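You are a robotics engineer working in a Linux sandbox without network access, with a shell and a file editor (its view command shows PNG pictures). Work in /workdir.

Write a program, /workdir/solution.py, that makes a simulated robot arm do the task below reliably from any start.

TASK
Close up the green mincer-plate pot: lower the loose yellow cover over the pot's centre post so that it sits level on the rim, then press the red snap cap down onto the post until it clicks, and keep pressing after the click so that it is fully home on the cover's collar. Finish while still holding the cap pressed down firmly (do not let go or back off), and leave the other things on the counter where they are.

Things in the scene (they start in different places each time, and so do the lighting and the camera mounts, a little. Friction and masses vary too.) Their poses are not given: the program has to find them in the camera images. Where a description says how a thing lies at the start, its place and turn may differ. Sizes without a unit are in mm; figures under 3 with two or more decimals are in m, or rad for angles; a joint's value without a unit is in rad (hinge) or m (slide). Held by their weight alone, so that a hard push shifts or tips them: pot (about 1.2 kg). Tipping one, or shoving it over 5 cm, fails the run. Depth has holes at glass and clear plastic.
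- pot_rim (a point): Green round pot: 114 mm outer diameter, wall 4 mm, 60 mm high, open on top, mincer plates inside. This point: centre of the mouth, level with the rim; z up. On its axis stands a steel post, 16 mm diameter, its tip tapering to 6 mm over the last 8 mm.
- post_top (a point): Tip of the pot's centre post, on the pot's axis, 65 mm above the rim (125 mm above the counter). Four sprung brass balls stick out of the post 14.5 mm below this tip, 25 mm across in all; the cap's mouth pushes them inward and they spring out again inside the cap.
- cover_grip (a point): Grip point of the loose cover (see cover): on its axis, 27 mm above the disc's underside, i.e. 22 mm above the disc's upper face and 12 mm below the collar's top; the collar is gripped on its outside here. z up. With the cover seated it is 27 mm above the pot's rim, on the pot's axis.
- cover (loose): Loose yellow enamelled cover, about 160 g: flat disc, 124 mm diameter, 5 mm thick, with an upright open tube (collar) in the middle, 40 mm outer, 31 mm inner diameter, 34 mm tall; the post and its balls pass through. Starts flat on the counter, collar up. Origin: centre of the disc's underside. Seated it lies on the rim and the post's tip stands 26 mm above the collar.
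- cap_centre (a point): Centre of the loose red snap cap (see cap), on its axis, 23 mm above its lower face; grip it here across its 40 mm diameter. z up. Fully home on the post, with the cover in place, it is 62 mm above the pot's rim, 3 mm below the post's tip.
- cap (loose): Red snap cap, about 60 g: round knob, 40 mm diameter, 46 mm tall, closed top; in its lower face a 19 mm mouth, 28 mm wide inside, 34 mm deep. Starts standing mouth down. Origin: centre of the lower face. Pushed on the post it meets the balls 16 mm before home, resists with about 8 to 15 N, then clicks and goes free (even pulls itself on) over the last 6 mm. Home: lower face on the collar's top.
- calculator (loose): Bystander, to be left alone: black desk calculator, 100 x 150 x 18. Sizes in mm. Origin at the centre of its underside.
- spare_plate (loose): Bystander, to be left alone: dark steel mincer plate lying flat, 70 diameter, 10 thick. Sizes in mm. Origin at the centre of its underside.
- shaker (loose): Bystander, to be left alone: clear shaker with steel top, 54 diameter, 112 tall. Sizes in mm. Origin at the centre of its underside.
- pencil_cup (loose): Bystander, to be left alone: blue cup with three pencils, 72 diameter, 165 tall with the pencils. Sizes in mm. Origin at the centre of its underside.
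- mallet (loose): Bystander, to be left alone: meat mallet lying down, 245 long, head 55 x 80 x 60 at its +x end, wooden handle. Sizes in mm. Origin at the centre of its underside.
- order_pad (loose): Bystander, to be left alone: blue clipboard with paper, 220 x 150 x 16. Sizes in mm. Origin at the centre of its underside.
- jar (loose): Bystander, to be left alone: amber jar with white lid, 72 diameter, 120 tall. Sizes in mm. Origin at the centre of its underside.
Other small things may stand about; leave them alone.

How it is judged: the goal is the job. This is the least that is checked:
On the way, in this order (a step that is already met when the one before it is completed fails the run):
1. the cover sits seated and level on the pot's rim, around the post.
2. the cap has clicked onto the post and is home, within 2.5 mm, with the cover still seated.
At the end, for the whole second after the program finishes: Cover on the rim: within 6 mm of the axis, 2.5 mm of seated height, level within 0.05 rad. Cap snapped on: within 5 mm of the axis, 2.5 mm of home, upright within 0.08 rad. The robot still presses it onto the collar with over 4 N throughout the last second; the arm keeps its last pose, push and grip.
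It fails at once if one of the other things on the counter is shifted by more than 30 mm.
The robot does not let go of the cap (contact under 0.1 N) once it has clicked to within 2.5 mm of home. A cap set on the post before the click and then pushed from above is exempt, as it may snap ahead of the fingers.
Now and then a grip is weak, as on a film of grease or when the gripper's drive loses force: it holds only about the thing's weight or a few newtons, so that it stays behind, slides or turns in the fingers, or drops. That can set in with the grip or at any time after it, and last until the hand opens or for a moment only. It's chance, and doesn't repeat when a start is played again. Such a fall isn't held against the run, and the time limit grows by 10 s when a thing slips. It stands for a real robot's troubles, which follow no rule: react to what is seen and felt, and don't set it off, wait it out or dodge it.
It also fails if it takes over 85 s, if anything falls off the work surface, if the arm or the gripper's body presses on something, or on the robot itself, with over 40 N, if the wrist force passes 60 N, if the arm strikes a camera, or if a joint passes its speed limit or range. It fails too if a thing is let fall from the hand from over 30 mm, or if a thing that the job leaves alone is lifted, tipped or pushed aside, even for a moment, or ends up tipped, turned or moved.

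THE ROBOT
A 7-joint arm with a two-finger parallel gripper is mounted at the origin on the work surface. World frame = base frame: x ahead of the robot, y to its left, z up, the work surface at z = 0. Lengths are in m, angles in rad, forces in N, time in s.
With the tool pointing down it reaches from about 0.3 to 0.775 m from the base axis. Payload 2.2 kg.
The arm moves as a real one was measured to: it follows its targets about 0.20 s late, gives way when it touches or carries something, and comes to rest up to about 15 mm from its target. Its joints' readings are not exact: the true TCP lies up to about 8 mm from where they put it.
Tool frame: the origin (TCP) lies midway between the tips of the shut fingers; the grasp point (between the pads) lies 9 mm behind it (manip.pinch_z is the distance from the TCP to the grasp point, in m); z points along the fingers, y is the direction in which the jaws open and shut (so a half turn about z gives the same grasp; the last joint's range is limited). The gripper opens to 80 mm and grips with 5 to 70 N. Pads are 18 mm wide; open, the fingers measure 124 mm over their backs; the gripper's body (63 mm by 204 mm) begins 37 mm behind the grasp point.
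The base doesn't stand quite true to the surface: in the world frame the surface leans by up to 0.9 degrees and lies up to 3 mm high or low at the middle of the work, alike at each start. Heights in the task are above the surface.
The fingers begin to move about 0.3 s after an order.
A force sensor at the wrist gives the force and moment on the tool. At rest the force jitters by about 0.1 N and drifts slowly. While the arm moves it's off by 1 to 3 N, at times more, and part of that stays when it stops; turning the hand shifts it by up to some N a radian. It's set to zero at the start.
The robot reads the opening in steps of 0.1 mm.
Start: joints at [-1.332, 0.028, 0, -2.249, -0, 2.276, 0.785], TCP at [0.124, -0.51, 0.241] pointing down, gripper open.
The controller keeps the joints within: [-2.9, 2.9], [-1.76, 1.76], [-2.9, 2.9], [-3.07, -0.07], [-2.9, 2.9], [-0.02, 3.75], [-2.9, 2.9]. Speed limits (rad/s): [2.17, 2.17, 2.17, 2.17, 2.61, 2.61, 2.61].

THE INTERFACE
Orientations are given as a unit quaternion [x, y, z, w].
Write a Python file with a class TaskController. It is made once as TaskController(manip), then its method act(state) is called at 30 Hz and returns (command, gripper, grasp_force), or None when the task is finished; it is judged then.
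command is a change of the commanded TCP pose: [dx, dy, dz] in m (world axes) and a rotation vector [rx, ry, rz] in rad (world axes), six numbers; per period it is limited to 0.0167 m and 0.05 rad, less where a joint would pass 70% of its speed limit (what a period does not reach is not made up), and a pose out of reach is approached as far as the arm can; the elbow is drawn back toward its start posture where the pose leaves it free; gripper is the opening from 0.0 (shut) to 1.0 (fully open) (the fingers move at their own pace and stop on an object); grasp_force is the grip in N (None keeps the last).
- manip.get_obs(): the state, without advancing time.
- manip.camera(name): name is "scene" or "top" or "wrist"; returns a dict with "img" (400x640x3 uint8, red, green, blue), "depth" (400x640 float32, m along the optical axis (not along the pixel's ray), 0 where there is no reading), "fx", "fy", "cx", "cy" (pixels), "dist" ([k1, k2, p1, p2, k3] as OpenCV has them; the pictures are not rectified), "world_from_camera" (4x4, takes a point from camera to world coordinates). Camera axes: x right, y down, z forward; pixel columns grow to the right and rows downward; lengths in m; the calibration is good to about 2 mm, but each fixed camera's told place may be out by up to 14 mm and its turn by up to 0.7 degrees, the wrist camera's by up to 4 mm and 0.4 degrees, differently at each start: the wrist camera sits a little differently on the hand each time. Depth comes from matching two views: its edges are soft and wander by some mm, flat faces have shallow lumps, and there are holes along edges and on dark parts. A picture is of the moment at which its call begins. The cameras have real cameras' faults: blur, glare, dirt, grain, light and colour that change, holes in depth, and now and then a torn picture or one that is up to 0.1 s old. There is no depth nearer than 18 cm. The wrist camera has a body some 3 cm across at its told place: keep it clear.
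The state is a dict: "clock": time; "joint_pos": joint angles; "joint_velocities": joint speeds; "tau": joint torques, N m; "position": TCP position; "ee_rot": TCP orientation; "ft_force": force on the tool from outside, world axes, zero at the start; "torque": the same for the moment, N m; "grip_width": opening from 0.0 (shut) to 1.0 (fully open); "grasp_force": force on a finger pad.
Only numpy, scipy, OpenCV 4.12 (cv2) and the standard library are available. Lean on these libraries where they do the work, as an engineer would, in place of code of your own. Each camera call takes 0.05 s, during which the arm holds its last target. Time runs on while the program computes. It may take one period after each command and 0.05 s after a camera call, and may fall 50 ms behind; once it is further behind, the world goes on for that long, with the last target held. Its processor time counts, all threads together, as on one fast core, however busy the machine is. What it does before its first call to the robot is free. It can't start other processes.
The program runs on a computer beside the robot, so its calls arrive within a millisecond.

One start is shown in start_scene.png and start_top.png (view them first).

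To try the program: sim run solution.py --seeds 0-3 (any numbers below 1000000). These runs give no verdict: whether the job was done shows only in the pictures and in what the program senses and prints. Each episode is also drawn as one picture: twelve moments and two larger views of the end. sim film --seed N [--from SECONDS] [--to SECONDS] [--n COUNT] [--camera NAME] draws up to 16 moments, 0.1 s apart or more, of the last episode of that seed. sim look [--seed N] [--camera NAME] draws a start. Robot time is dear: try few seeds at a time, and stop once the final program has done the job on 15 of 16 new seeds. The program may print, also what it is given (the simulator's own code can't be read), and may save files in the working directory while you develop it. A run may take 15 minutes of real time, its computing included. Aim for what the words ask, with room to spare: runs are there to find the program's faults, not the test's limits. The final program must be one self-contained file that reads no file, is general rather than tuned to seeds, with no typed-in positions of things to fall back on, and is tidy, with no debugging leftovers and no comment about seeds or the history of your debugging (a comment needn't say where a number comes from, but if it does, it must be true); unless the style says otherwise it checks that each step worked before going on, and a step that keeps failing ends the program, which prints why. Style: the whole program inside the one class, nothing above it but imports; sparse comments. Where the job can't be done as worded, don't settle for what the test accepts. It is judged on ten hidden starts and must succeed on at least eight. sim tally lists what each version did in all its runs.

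View /workdir/start_scene.png

View /workdir/start_top.png

```bash
cd /workdir; ls -la; sim --help; sim run --help; sim film --help; sim look --help; nproc; python3 -V
```

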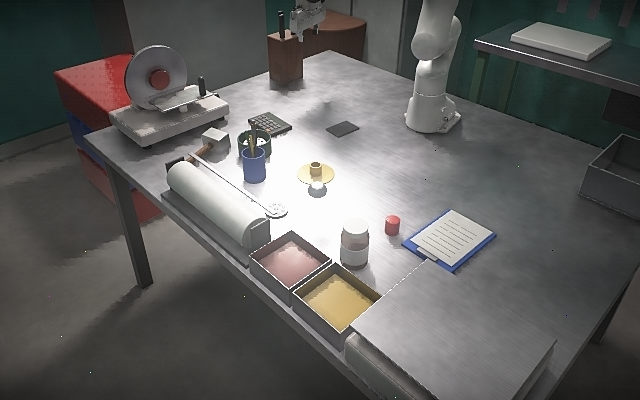

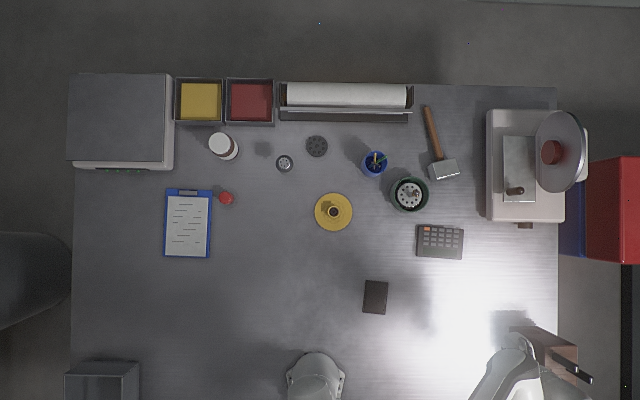

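```text
total 652
drwxr-xr-x  3 agent agent   4096 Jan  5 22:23 .
drwxr-xr-x 23 root  root    4096 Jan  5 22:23 ..
drwxr-xr-x  2 agent agent   4096 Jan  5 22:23 pics
-rw-r--r--  1 agent agent 315730 Jan  1  1970 start_scene.png
-rw-r--r--  1 agent agent 333378 Jan  1  1970 start_top.png
usage: sim [-h] {run,look,film,tally} ...

positional arguments:
  {run,look,film,tally}

options:
  -h, --help            show this help message and exit
usage: sim run [-h] [--seeds SEEDS] [--film] program

positional arguments:
  program

options:
  -h, --help     show this help message and exit
  --seeds SEEDS
  --film
usage: sim film [-h] [--seed SEED] [--from START] [--to STOP] [--n N]
                [--camera CAMERA]

options:
  -h, --help       show this help message and exit
  --seed SEED
  --from START
  --to STOP
  --n N
  --camera CAMERA
usage: sim look [-h] [--seed SEED] [--camera CAMERA]

options:
  -h, --help       show this help message and exit
  --seed SEED
  --camera CAMERA
4
Python 3.13.15
```

```bash
cd /workdir; for s in 1 2 3 4 5 6; do sim look --seed $s --camera top; done; sim look --seed 1 --camera wrist; ls pics; sim tally; python3 -c "import cv2,scipy,matplotlib;print(1)"
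```

```text
picture: /workdir/pics/look_1.png
picture: /workdir/pics/look_2.png
picture: /workdir/pics/look_3.png
picture: /workdir/pics/look_4.png
picture: /workdir/pics/look_5.png
picture: /workdir/pics/look_6.png
picture: /workdir/pics/look_7.png
look_1.png
look_2.png
look_3.png
look_4.png
look_5.png
look_6.png
look_7.png
no runs yet
Traceback (most recent call last):
  File "<string>", line 1, in <module>
    import cv2,scipy,matplotlib;print(1)
    ^^^^^^^^^^^^^^^^^^^^^^^^^^^
ModuleNotFoundError: No module named 'matplotlib'
```

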